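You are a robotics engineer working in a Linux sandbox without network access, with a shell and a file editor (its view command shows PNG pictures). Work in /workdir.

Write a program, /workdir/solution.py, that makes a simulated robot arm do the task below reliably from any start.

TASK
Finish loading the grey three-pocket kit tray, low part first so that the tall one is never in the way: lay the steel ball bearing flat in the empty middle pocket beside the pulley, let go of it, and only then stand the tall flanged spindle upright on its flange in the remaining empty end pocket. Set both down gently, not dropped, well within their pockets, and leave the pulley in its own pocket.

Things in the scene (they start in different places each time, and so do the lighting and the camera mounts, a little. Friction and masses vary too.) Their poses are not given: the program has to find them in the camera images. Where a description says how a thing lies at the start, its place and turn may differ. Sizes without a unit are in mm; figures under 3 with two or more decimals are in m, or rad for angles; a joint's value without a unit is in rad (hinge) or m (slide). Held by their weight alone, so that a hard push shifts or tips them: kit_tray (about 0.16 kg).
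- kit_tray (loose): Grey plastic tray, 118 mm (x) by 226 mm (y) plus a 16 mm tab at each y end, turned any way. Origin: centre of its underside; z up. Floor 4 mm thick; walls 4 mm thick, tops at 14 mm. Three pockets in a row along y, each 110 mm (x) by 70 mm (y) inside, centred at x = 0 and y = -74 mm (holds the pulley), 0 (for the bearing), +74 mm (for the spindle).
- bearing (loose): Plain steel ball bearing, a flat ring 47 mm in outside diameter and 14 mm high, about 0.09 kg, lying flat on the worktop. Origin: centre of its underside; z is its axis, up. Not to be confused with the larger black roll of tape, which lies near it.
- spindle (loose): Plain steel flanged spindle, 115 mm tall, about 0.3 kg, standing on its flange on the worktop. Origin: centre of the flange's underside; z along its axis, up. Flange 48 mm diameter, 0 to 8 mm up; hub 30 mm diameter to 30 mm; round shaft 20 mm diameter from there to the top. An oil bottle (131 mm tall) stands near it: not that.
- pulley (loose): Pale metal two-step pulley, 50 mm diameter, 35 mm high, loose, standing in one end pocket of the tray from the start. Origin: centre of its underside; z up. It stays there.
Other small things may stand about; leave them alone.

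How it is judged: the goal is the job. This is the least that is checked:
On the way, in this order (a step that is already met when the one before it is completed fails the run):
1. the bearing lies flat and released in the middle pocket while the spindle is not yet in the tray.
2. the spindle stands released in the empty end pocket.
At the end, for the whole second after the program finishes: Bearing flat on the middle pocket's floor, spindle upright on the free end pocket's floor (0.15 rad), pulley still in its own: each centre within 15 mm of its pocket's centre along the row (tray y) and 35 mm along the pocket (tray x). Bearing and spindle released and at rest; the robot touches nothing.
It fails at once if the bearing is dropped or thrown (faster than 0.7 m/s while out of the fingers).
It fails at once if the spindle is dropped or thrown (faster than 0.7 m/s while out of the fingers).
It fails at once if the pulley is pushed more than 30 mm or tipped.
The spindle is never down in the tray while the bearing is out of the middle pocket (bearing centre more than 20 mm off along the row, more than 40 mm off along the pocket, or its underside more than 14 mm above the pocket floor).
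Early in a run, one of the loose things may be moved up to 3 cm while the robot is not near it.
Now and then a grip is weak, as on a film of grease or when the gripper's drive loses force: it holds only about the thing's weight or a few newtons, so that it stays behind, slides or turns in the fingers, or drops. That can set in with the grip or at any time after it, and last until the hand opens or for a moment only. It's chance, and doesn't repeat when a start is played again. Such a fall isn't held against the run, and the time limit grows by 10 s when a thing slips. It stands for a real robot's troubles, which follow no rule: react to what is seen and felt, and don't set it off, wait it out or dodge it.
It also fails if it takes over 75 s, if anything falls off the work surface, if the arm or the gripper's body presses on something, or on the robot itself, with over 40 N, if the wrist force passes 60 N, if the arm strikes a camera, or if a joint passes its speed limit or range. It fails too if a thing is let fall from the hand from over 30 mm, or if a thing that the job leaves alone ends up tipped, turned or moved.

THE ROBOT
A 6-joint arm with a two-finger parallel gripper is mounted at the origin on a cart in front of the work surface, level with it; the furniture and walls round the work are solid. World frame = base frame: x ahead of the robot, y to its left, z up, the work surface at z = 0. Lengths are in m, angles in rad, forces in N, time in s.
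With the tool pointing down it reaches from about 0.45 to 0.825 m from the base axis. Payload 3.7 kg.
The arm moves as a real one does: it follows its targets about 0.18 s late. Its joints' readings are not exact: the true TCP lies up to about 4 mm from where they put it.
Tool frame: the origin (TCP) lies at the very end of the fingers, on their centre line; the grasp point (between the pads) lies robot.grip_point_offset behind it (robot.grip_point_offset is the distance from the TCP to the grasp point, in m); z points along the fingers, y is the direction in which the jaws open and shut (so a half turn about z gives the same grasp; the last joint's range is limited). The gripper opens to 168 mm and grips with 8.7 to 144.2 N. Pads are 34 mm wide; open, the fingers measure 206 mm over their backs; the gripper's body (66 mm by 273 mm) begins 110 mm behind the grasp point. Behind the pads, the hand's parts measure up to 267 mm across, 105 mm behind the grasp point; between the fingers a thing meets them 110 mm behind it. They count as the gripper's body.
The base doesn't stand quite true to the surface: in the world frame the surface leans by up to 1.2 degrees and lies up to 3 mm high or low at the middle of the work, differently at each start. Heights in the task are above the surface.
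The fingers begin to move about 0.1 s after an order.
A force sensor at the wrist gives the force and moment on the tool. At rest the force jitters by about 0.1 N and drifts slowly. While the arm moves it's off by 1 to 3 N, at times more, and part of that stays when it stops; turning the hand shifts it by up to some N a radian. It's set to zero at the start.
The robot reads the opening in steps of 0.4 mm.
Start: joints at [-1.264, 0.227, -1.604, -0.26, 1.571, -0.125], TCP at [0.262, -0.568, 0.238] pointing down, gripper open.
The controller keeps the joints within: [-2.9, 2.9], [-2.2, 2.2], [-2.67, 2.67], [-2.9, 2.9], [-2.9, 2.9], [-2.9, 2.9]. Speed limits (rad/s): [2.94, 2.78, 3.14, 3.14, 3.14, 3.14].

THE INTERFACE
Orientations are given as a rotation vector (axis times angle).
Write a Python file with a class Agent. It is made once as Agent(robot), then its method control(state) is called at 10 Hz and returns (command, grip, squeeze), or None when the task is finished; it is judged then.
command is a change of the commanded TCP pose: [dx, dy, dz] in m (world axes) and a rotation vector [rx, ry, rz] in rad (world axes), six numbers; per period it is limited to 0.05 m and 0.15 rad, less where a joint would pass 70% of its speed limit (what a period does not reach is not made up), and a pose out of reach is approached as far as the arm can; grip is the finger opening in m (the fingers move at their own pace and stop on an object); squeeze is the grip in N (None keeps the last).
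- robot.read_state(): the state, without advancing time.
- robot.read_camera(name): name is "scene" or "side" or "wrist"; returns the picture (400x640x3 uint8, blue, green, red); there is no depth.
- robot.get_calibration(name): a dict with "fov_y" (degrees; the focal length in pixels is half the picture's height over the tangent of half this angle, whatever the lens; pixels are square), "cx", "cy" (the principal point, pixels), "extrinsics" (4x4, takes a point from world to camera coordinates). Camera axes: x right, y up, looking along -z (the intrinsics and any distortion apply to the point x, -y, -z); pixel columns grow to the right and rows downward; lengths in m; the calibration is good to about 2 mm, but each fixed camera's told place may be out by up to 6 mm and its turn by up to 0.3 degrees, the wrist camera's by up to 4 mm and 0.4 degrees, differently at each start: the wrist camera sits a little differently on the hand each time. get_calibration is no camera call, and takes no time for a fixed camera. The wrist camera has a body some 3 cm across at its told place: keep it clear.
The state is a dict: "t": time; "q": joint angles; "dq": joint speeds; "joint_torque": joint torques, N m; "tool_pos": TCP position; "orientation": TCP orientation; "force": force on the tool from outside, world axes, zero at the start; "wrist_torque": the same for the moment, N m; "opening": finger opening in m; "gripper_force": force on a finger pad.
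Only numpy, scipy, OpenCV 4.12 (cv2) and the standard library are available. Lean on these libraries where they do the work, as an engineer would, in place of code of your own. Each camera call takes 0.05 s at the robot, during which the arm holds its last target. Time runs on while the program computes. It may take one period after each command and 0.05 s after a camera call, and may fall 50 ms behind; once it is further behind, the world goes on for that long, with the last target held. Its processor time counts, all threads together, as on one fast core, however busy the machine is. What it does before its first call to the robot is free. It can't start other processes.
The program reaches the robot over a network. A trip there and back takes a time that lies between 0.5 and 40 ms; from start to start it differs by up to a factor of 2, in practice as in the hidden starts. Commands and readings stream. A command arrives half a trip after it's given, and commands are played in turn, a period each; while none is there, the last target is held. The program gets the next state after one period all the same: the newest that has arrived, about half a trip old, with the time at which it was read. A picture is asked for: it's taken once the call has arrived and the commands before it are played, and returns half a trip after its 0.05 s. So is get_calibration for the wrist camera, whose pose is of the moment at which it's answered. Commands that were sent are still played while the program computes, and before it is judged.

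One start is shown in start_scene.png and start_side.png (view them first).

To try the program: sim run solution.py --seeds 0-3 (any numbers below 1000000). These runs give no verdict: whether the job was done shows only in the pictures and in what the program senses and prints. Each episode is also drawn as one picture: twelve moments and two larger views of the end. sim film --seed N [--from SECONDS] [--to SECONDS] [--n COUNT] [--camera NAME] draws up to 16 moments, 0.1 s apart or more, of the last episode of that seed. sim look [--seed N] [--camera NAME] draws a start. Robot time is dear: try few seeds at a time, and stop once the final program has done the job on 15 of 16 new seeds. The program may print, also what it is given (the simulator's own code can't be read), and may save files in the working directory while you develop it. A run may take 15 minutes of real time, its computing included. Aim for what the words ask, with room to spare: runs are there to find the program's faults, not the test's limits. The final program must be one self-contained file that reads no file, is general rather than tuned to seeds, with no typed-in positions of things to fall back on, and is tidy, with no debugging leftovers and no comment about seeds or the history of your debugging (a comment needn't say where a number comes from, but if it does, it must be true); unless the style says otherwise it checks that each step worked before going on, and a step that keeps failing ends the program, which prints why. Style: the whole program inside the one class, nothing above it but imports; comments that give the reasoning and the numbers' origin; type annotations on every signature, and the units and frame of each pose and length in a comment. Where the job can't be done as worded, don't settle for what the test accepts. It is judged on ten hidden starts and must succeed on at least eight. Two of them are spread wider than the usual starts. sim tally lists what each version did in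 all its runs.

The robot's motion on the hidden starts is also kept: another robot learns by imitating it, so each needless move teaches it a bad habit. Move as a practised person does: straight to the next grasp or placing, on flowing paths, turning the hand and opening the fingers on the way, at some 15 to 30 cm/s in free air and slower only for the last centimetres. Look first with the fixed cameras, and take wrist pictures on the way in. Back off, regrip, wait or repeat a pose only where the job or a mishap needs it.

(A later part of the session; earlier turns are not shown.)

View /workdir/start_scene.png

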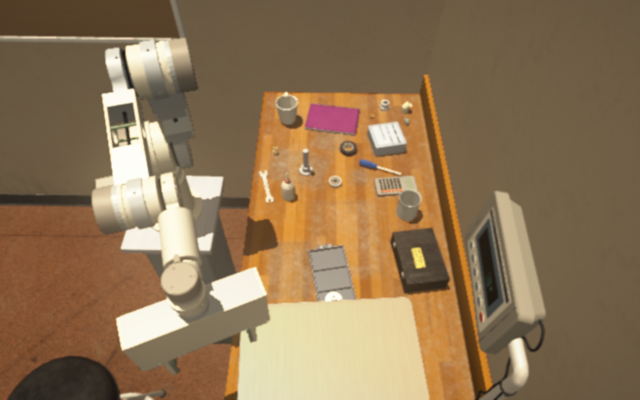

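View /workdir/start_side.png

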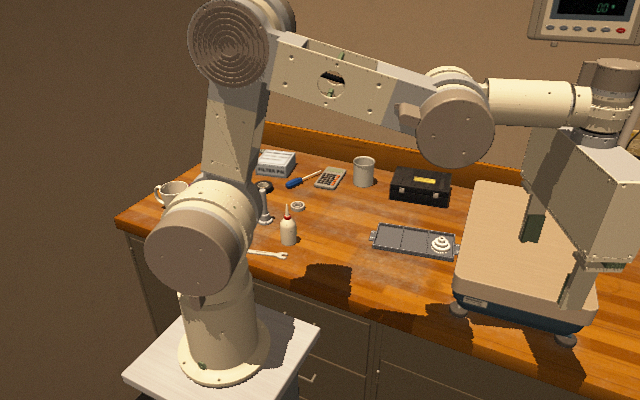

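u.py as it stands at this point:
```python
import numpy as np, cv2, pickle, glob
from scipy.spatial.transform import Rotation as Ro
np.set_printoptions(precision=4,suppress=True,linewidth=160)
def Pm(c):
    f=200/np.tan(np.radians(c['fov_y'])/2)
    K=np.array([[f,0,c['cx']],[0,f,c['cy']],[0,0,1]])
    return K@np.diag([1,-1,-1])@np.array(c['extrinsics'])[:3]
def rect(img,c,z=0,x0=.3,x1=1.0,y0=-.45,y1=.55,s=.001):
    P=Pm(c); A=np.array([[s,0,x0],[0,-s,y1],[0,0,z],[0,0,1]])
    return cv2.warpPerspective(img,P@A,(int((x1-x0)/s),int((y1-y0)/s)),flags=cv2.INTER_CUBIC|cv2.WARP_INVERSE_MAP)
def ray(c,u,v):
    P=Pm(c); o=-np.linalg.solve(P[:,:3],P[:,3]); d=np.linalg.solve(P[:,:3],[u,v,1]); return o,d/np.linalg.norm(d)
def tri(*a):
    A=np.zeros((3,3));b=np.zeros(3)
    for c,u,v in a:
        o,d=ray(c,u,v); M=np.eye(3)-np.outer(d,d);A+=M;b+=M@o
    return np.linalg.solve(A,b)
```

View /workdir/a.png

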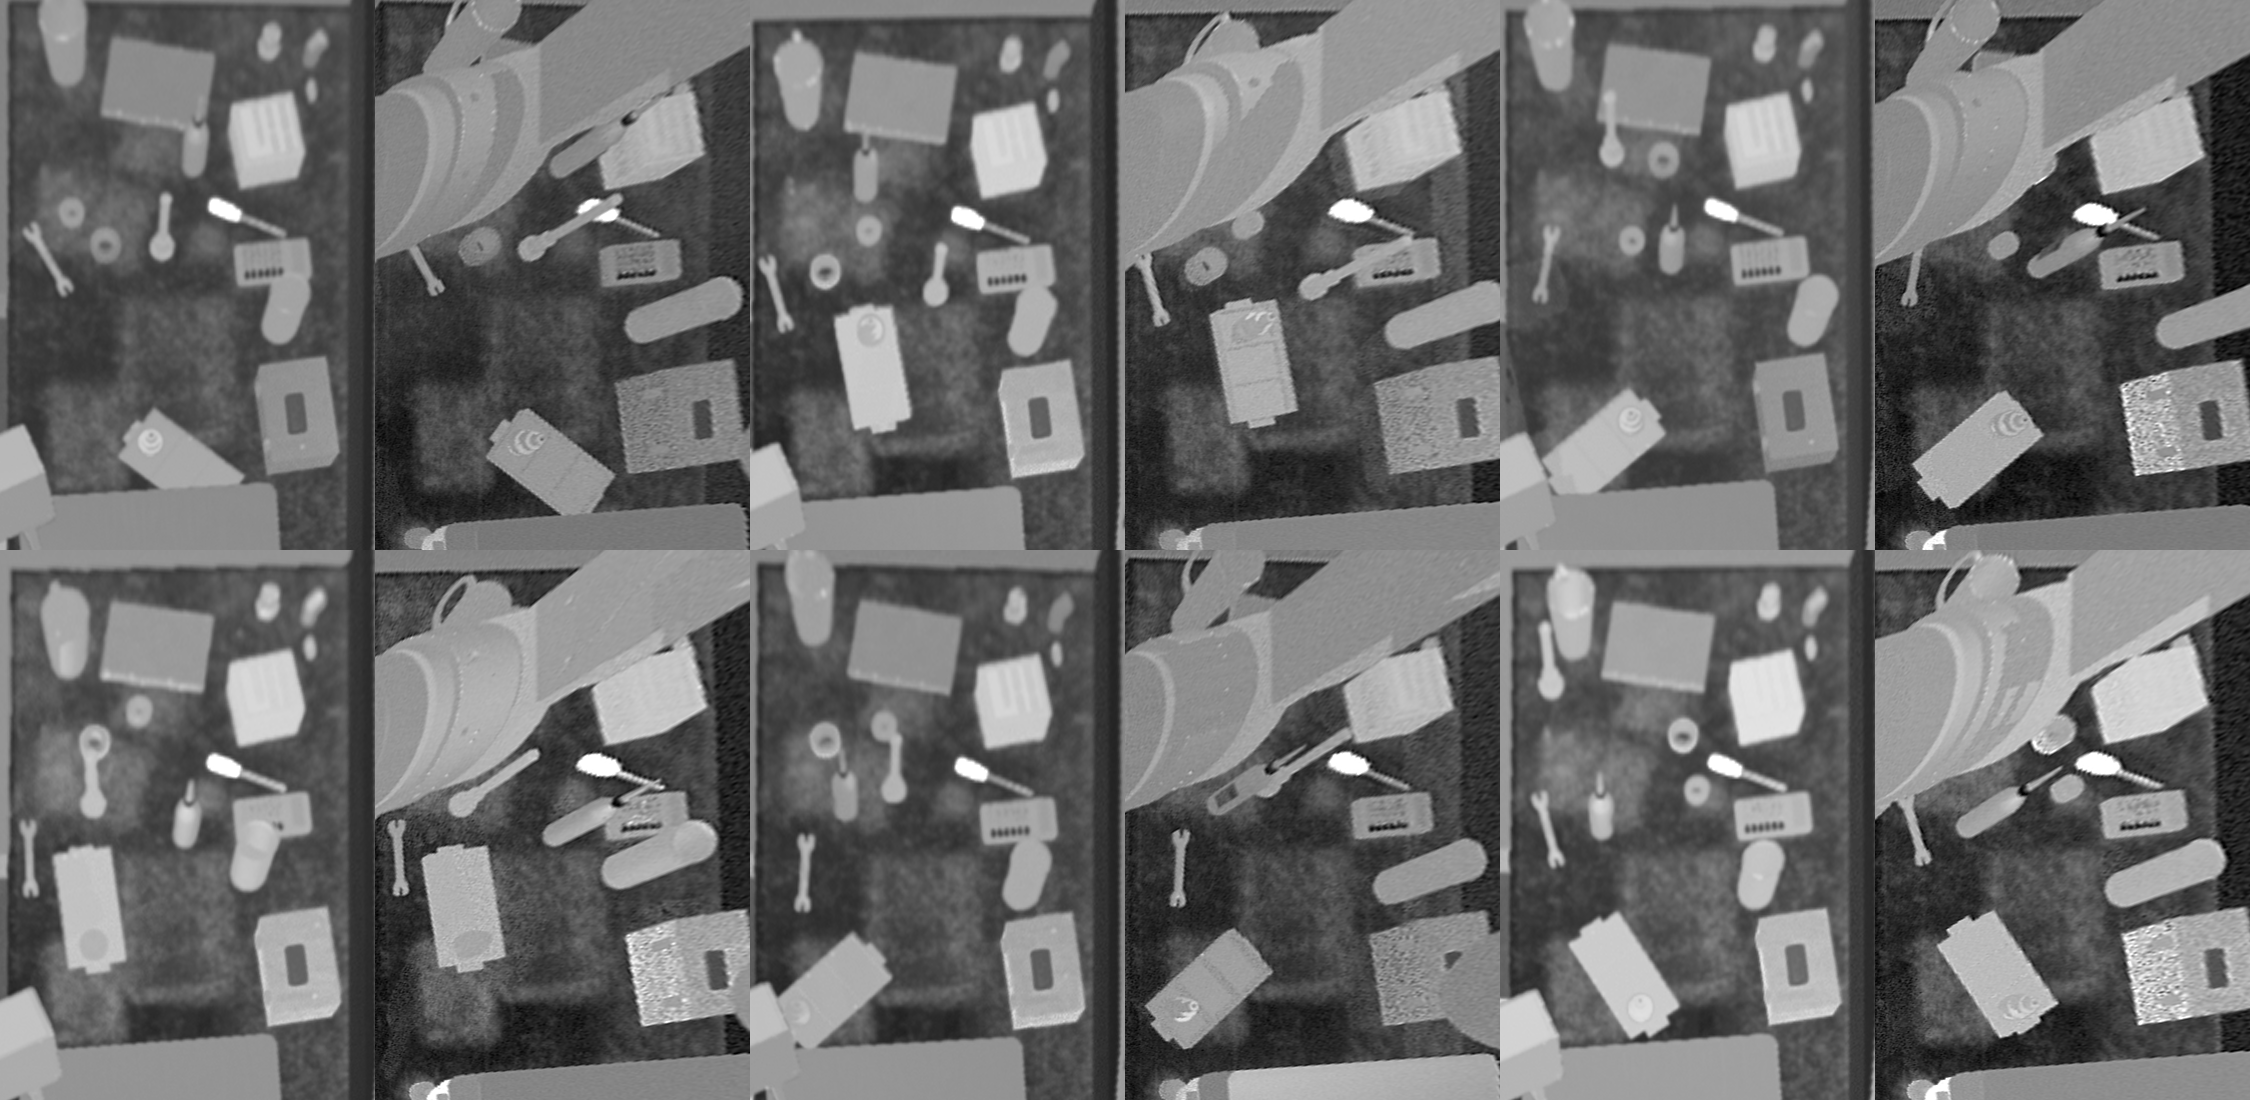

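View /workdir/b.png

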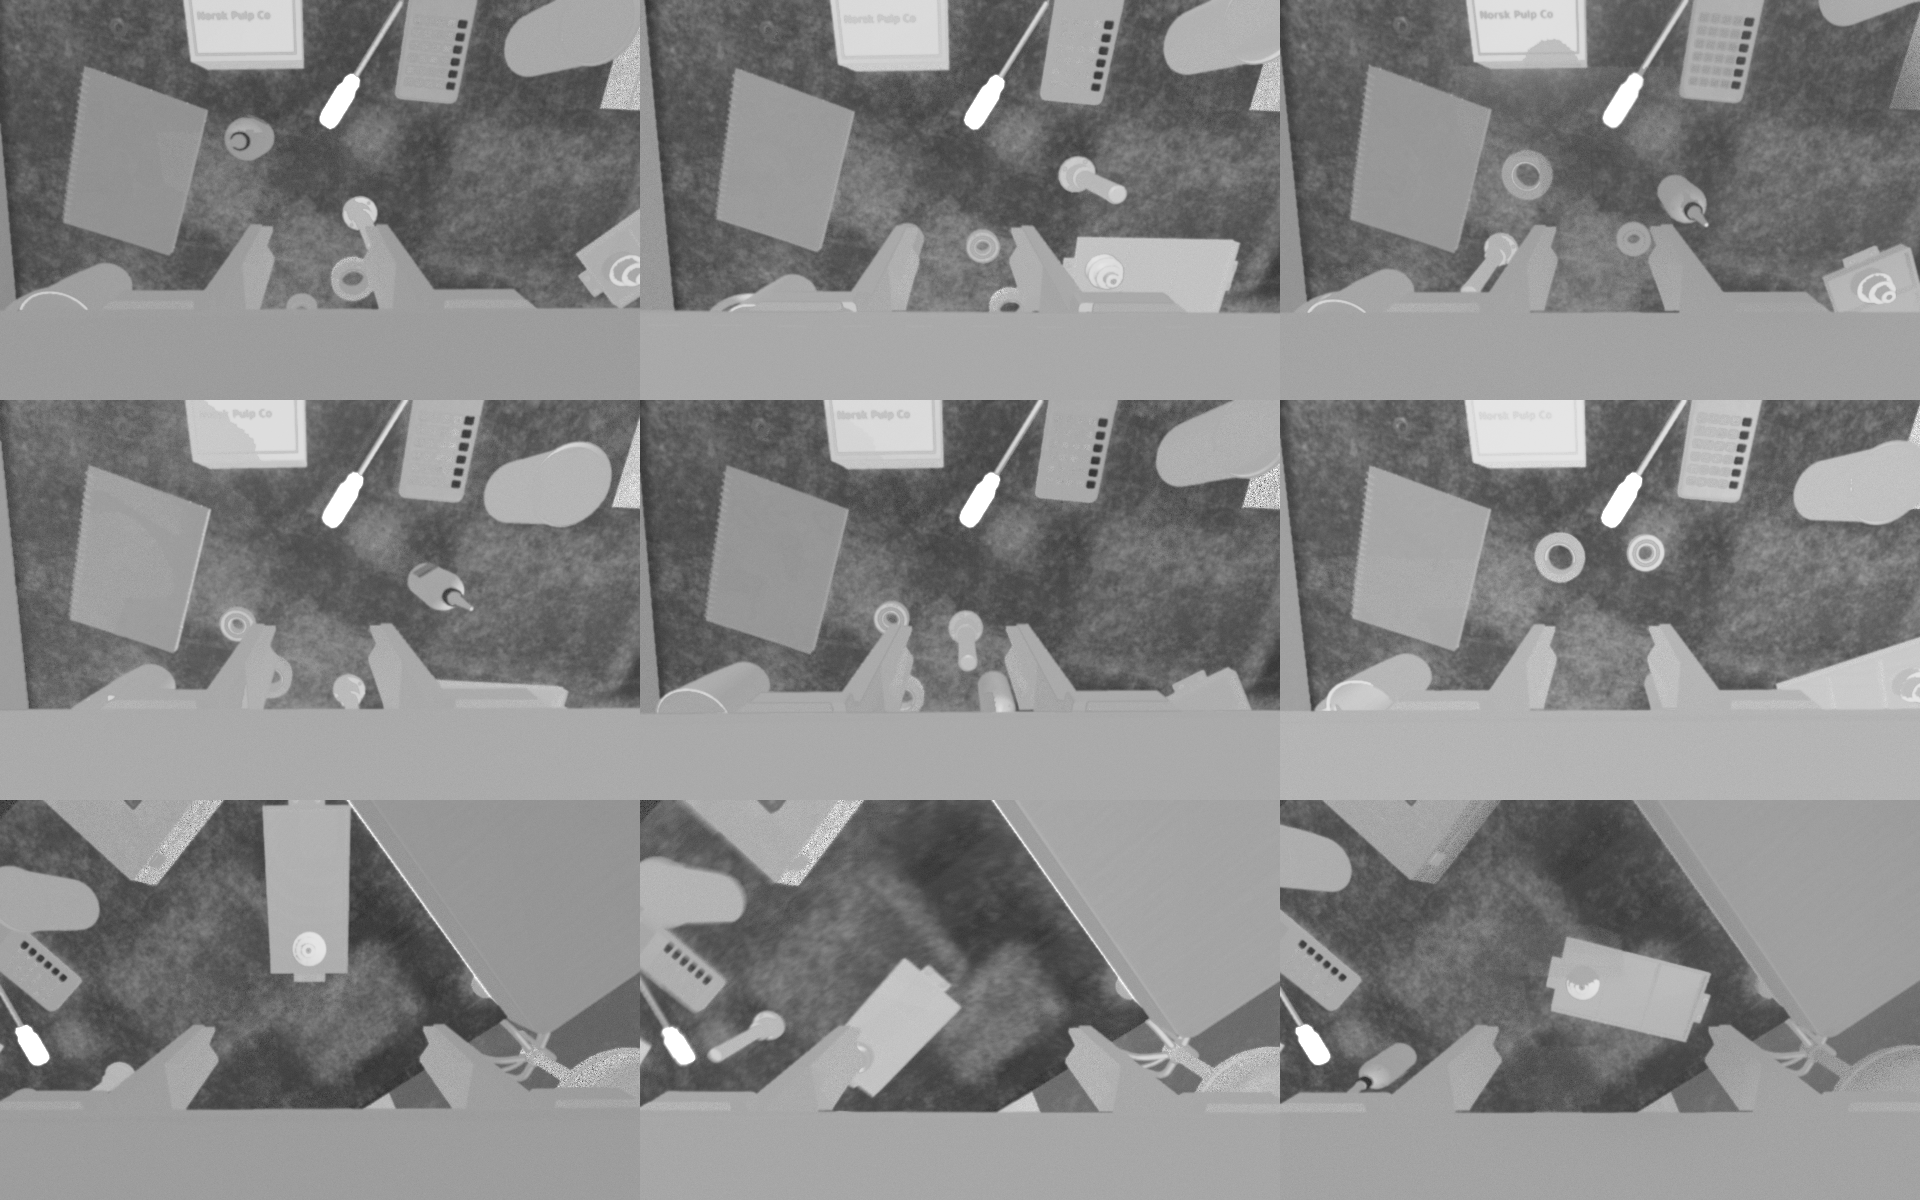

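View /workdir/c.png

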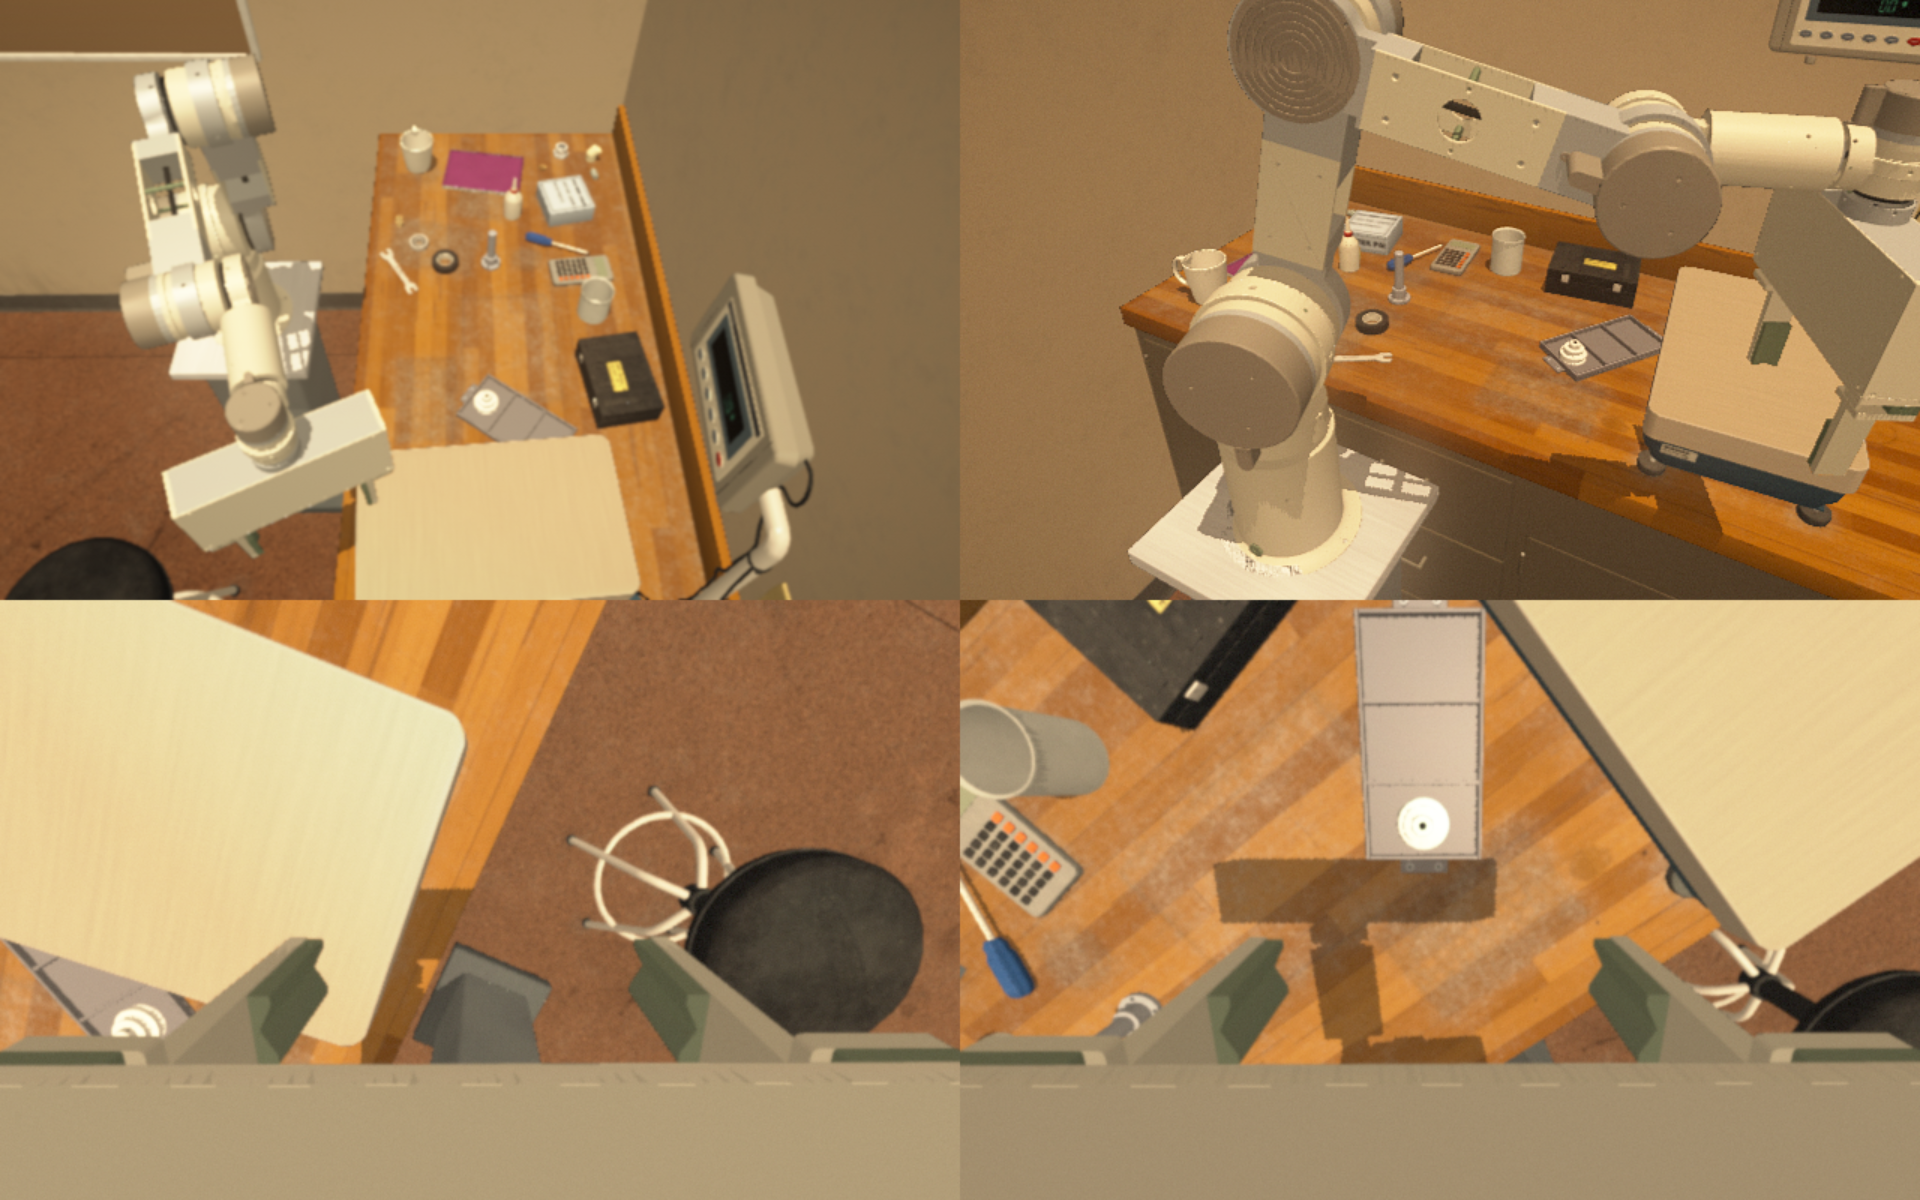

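```bash
cd /workdir; python3 -c "
from u import *
F=sorted(glob.glob('d/sv*'))
D=pickle.load(open(F[3],'rb'))
S,Sd,W0,W3=D['scene'][1],D['side'][1],D['wrist'][1],D['w'][3][1]
k=1/1.5
print('scale',tri((W0,365*k,445*k),(W3,818*k,350*k)),tri((S,606*k,435*k),(Sd,723*k,267*k)),tri((W0,470*k,122*k),(Sd,890*k,480*k)))
print('beaker',tri((S,596*k,290*k),(Sd,549*k,234*k)))
print('mug',tri((S,416*k,143*k),(Sd,245*k,262*k)))
print('box',tri((S,575*k,342*k),(Sd,588*k,268*k)))
print('bottle',tri((S,515*k,180*k),(D['w'][8][1],237,141)))
cv2.imwrite('a.png',np.vstack([cv2.resize(D['w'][8][0][200:330,170:470],None,fx=5,fy=5,interpolation=cv2.INTER_CUBIC),cv2.resize(D['side'][0][190:320,490:640],None,fx=10,fy=5,interpolation=cv2.INTER_CUBIC)]))
T=np.eye(4);T[:3,:3]=Ro.from_rotvec(D['st']['orientation']).as_matrix();T[:3,3]=D['st']['tool_pos']
P=Pm(W0)@T
for p in [(.017,.0376,0),(-.017,.0376,0),(.017,-.0376,0),(.017,.0566,0),(.017,.0376,-.023),(.017,.0376,-.06),(.017,.0566,-.1),(.033,0,-.1215)]:
  q=P@[*p,1];print(p,q[:2]/q[2],(q[:2]/q[2]-[170,200])*5)
for f in F:
  D=pickle.load(open(f,'rb'));print({k:v for k,v in D['wrist'][1].items() if k!='extrinsics'})
"
```

View /workdir/a.png

```text
scale [ 0.3025 -0.4071  0.1193] [ 0.7723 -0.3736  0.1217] [ 0.3261 -0.6775  0.1061]
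beaker [0.8078 0.0048 0.084 ]
mug [0.3836 0.5098 0.0906]
box [ 0.7507 -0.1126  0.0546]
bottle [0.6351 0.3006 0.1481]
(0.017, 0.0376, 0) [366.6358 221.0497] [983.1788 105.2486]
(-0.017, 0.0376, 0) [364.7002 259.3165] [973.5011 296.5823]
(0.017, -0.0376, 0) [272.8722 220.9678] [514.3608 104.8389]
(0.017, 0.0566, 0) [390.3218 221.0704] [1101.609   105.3521]
(0.017, 0.0376, -0.023) [371.5606 231.9892] [1007.8032  159.9462]
(0.017, 0.0376, -0.06) [382.0622 255.3162] [1060.3112  276.5809]
(0.017, 0.0566, -0.1) [439.5675 294.0198] [1347.8377  470.0992]
(0.033, 0, -0.1215) [320.3442 290.5087] [751.7209 452.5433]
{'fov_y': 68.85518413952441, 'cx': 319.29629759594036, 'cy': 203.22769673232608}
{'fov_y': 68.85518413952441, 'cx': 319.29629759594036, 'cy': 203.22769673232608}
{'fov_y': 68.85518413952441, 'cx': 319.29629759594036, 'cy': 203.22769673232608}
{'fov_y': 68.85518413952441, 'cx': 319.29629759594036, 'cy': 203.22769673232608}
{'fov_y': 68.85518413952441, 'cx': 319.29629759594036, 'cy': 203.22769673232608}
{'fov_y': 68.85518413952441, 'cx': 319.29629759594036, 'cy': 203.22769673232608}
{'fov_y': 68.85518413952441, 'cx': 319.29629759594036, 'cy': 203.22769673232608}
{'fov_y': 68.85518413952441, 'cx': 319.29629759594036, 'cy': 203.22769673232608}
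{'fov_y': 68.85518413952441, 'cx': 319.29629759594036, 'cy': 203.22769673232608}
```

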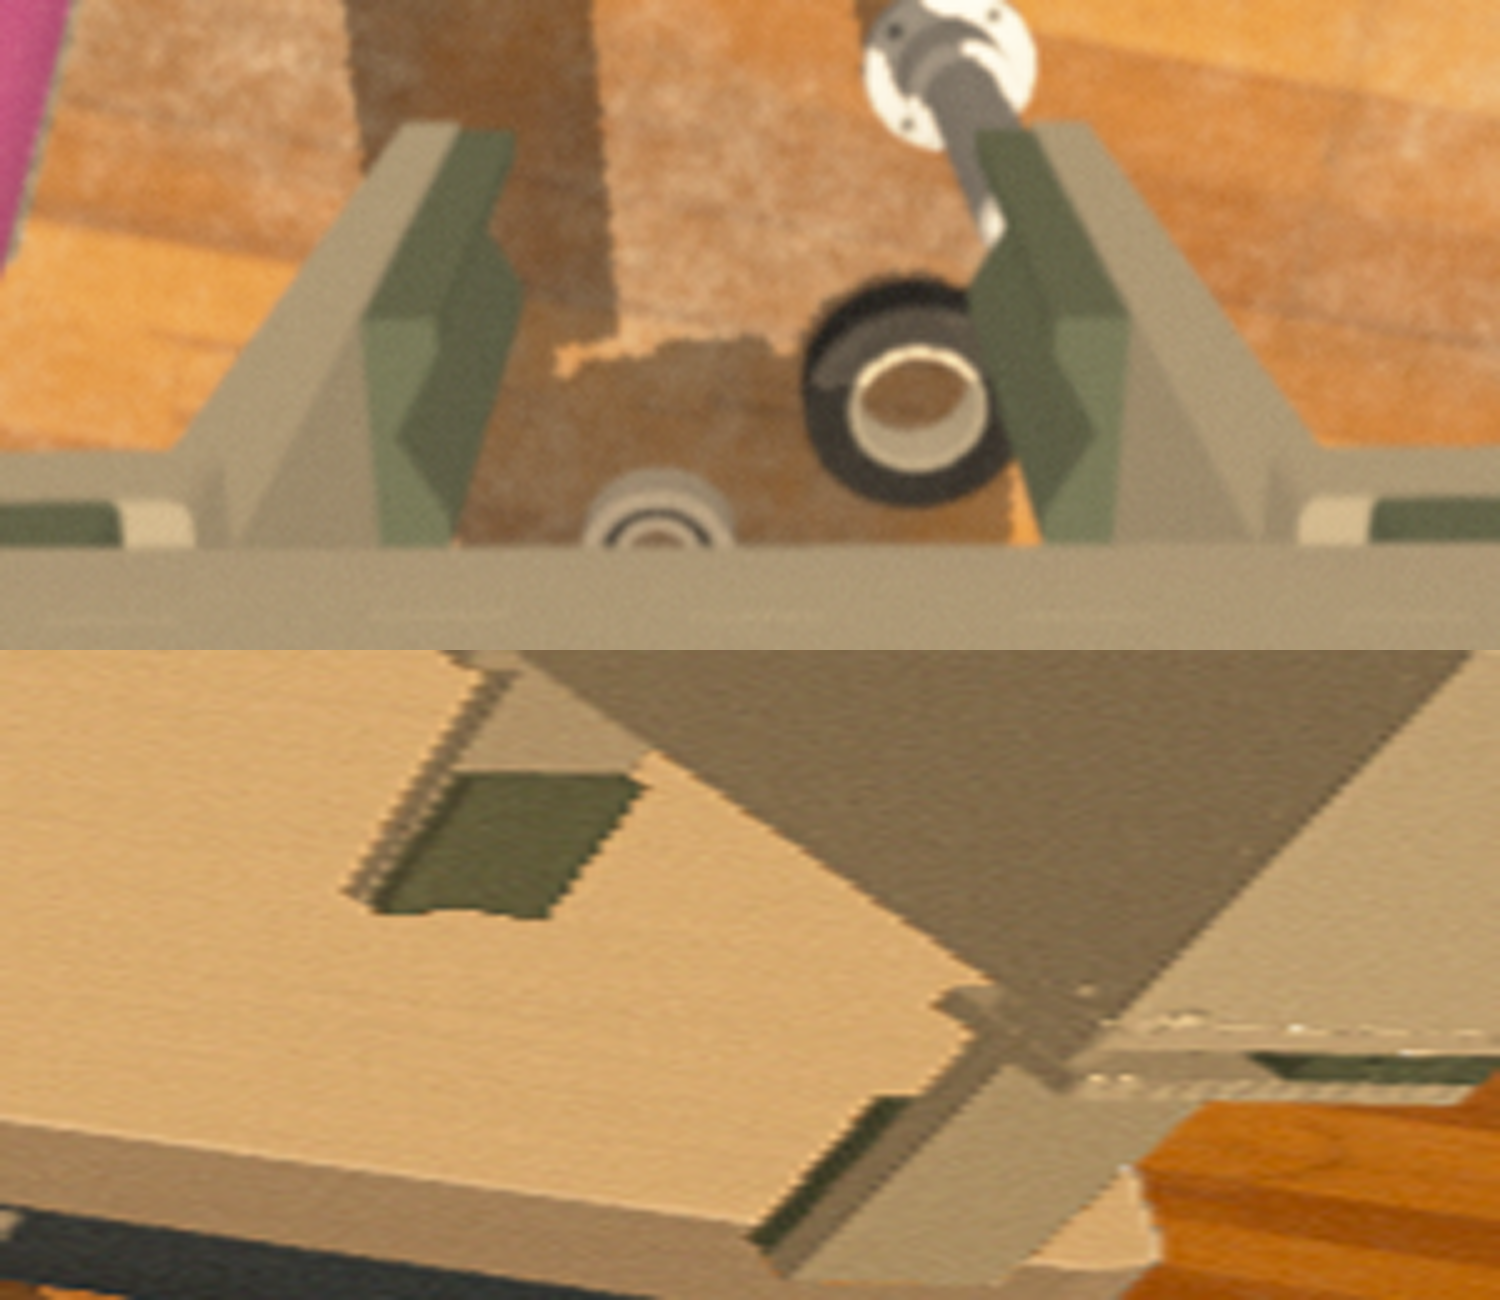

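```bash
cd /workdir; python3 -c "
from u import *
F=sorted(glob.glob('d/s*'))
ims=[]
for f in F:
  D=pickle.load(open(f,'rb'));im=D['wrist'][0].astype(np.float32)+4
  g=np.log(im[...,1]/im[...,2]); 
  ref=np.median(g[340:390,200:440]); g-=ref
  ims.append(np.clip(g[210:320,150:490]*400+60,0,255).astype(np.uint8))
  m=(cv2.GaussianBlur(g,(0,0),.7)>.11).astype(np.uint8); m[:215]=0;m[316:]=0;m[:,:160]=0;m[:,478:]=0
  n,l,st,c=cv2.connectedComponentsWithStats(m)
  o=np.argsort(-st[1:,4])[:2]+1;o=o[np.argsort(c[o,0])]
  print(c[o].ravel().round(1),st[o,4],(c[o[1],0]-c[o[0],0]).round(1),c[o].mean(0).round(1))
F=sorted(glob.glob('d/sv*'))
D=pickle.load(open(F[8],'rb'));a=D['w'][8][0][120:190,330:400]
D=pickle.load(open(F[5],'rb'));b=D['w'][8][0][205:275,318:388]
D=pickle.load(open(F[3],'rb'));c=D['w'][3][0][115:185,275:345]
D=pickle.load(open(F[4],'rb'));d=D['w'][8][0][145:215,420:490]
top=np.vstack([np.hstack(ims[5*i:5*i+5]) for i in range(5)])
cv2.imwrite('a.png',np.vstack([cv2.cvtColor(top,cv2.COLOR_GRAY2BGR),cv2.resize(np.hstack([a,b,c,d]),(1700,425),interpolation=cv2.INTER_CUBIC)]))
"
```

View /workdir/a.png

```text
[193.  270.4 453.9 269. ] [2196 2315] 260.9 [323.4 269.7]
[189.4 265.9 453.5 266.3] [2371 2507] 264.1 [321.5 266.1]
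[455.9 281.5 469.2 283.3] [ 14 406] 13.4 [462.6 282.4]
[191.5 270.9 454.3 271.3] [2361 2458] 262.9 [322.9 271.1]
[457.3 252.3 465.2 281.2] [ 53 477] 7.9 [461.3 266.8]
[191.  263.6 452.8 265.5] [1988 2109] 261.9 [321.9 264.6]
[172.3 275.8 470.5 284.2] [192 329] 298.2 [321.4 280. ]
[289.2 299.5 449.3 267.7] [  22 2423] 160.1 [369.2 283.6]
[191.9 264.5 453.9 264.4] [2394 2474] 262.0 [322.9 264.5]
[190.8 269.7 454.9 270.2] [2331 2447] 264.1 [322.8 270. ]
[194.5 267.9 452.5 267. ] [2250 2384] 258.0 [323.5 267.4]
[188.3 260.6 446.7 259.5] [1672 1710] 258.3 [317.5 260.1]
[190.  270.8 451.6 271.6] [2338 2355] 261.6 [320.8 271.2]
[192.  271.  453.7 269.1] [2254 2323] 261.7 [322.9 270.1]
[197.  264.2 455.2 264.3] [2205 2339] 258.2 [326.1 264.3]
[189.9 259.8 450.5 260.7] [1877 1884] 260.5 [320.2 260.3]
[191.8 259.3 452.6 260.5] [2261 2238] 260.8 [322.2 259.9]
[196.9 264.  456.  266. ] [1736 1884] 259.2 [326.4 265. ]
[189.8 263.3 449.8 265. ] [367 563] 260.0 [319.8 264.2]
[188.6 265.6 454.2 263.6] [1868 2023] 265.6 [321.4 264.6]
Traceback (most recent call last):
  File "<string>", line 13, in <module>
    print(c[o].ravel().round(1),st[o,4],(c[o[1],0]-c[o[0],0]).round(1),c[o].mean(0).round(1))
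                                           ~^^^
IndexError: index 1 is out of bounds for axis 0 with size 1
```

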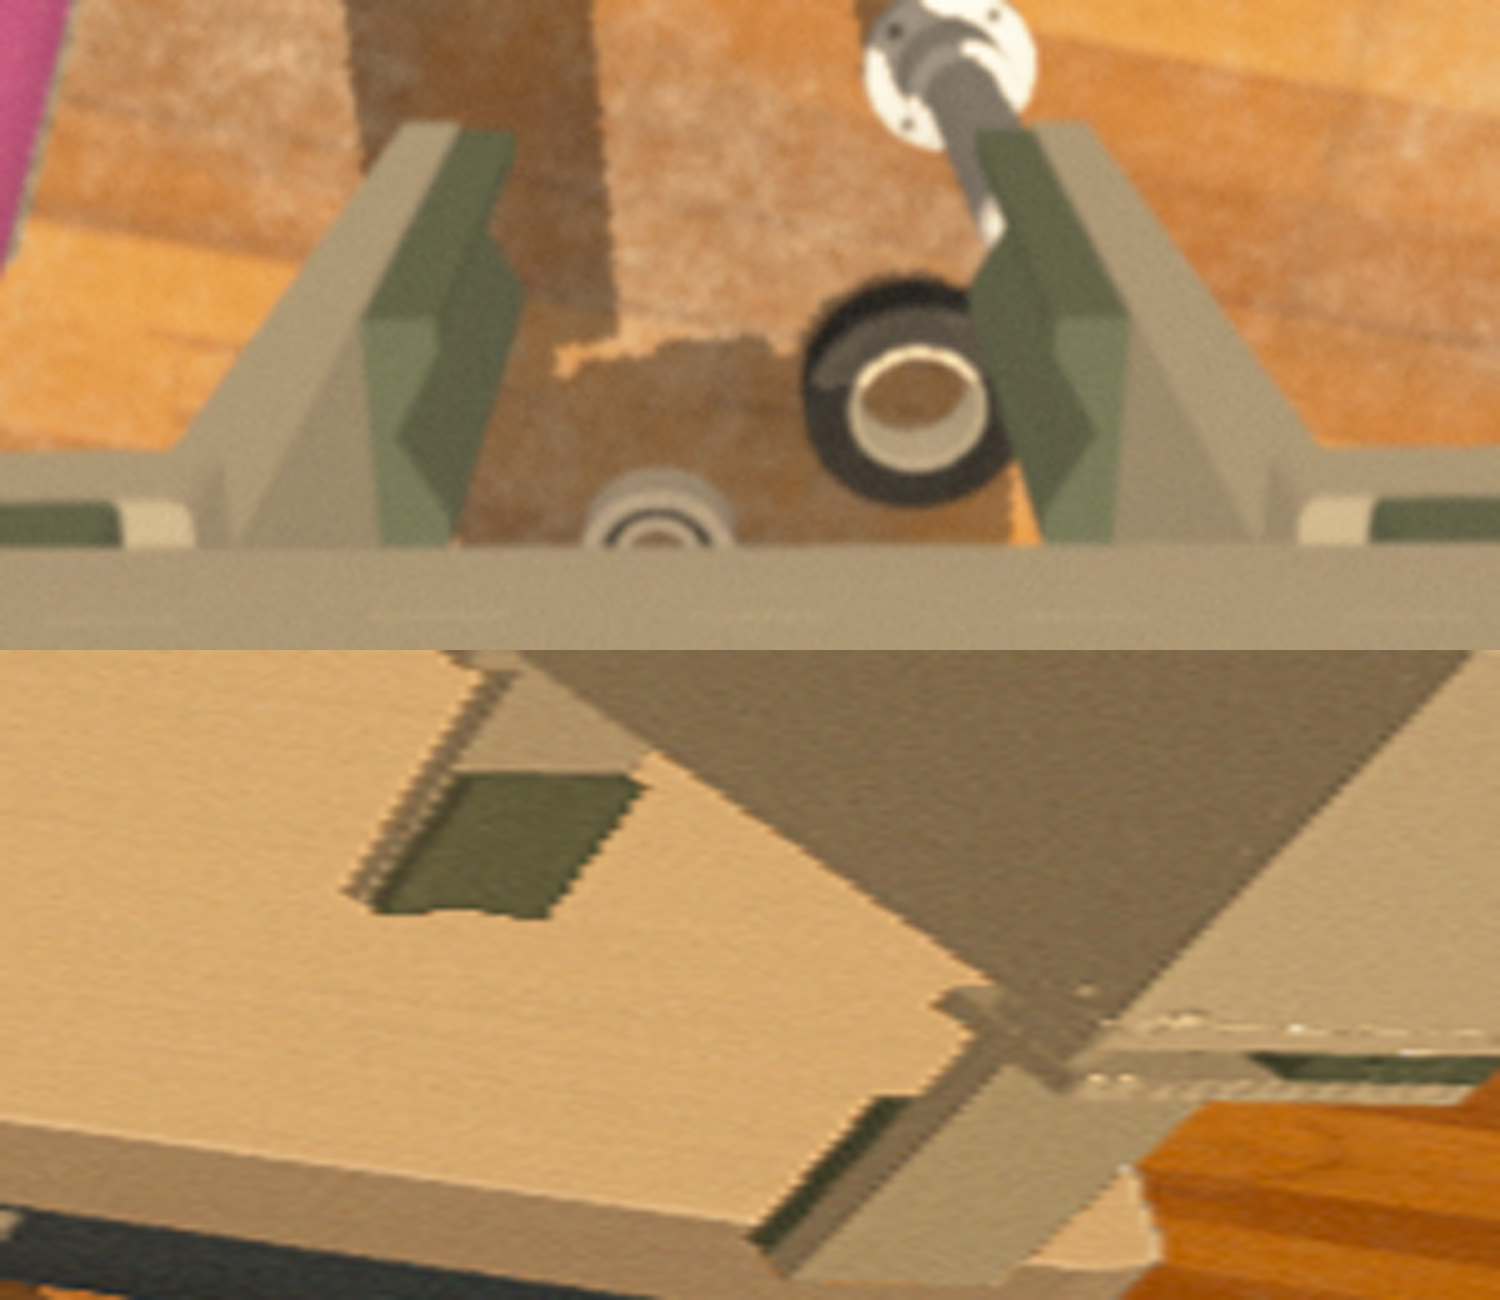

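```bash
cd /workdir; python3 -c "
from u import *
F=sorted(glob.glob('d/s*'))
ims=[pickle.load(open(f,'rb'))['wrist'][0][205:325,90:550] for f in F]
F=sorted(glob.glob('d/sv*'))
D=pickle.load(open(F[8],'rb'));a=D['w'][8][0][120:190,330:400]
D=pickle.load(open(F[5],'rb'));b=D['w'][8][0][205:275,318:388]
D=pickle.load(open(F[3],'rb'));c=D['w'][3][0][115:185,275:345]
D=pickle.load(open(F[4],'rb'));d=D['w'][8][0][145:215,420:490]
top=np.vstack([np.hstack(ims[4*i:4*i+4]) for i in range(7)])
cv2.imwrite('a.png',np.vstack([top,cv2.resize(np.hstack([a,b,c,d]),(1840,460),interpolation=cv2.INTER_CUBIC)]))
"
```

View /workdir/a.png

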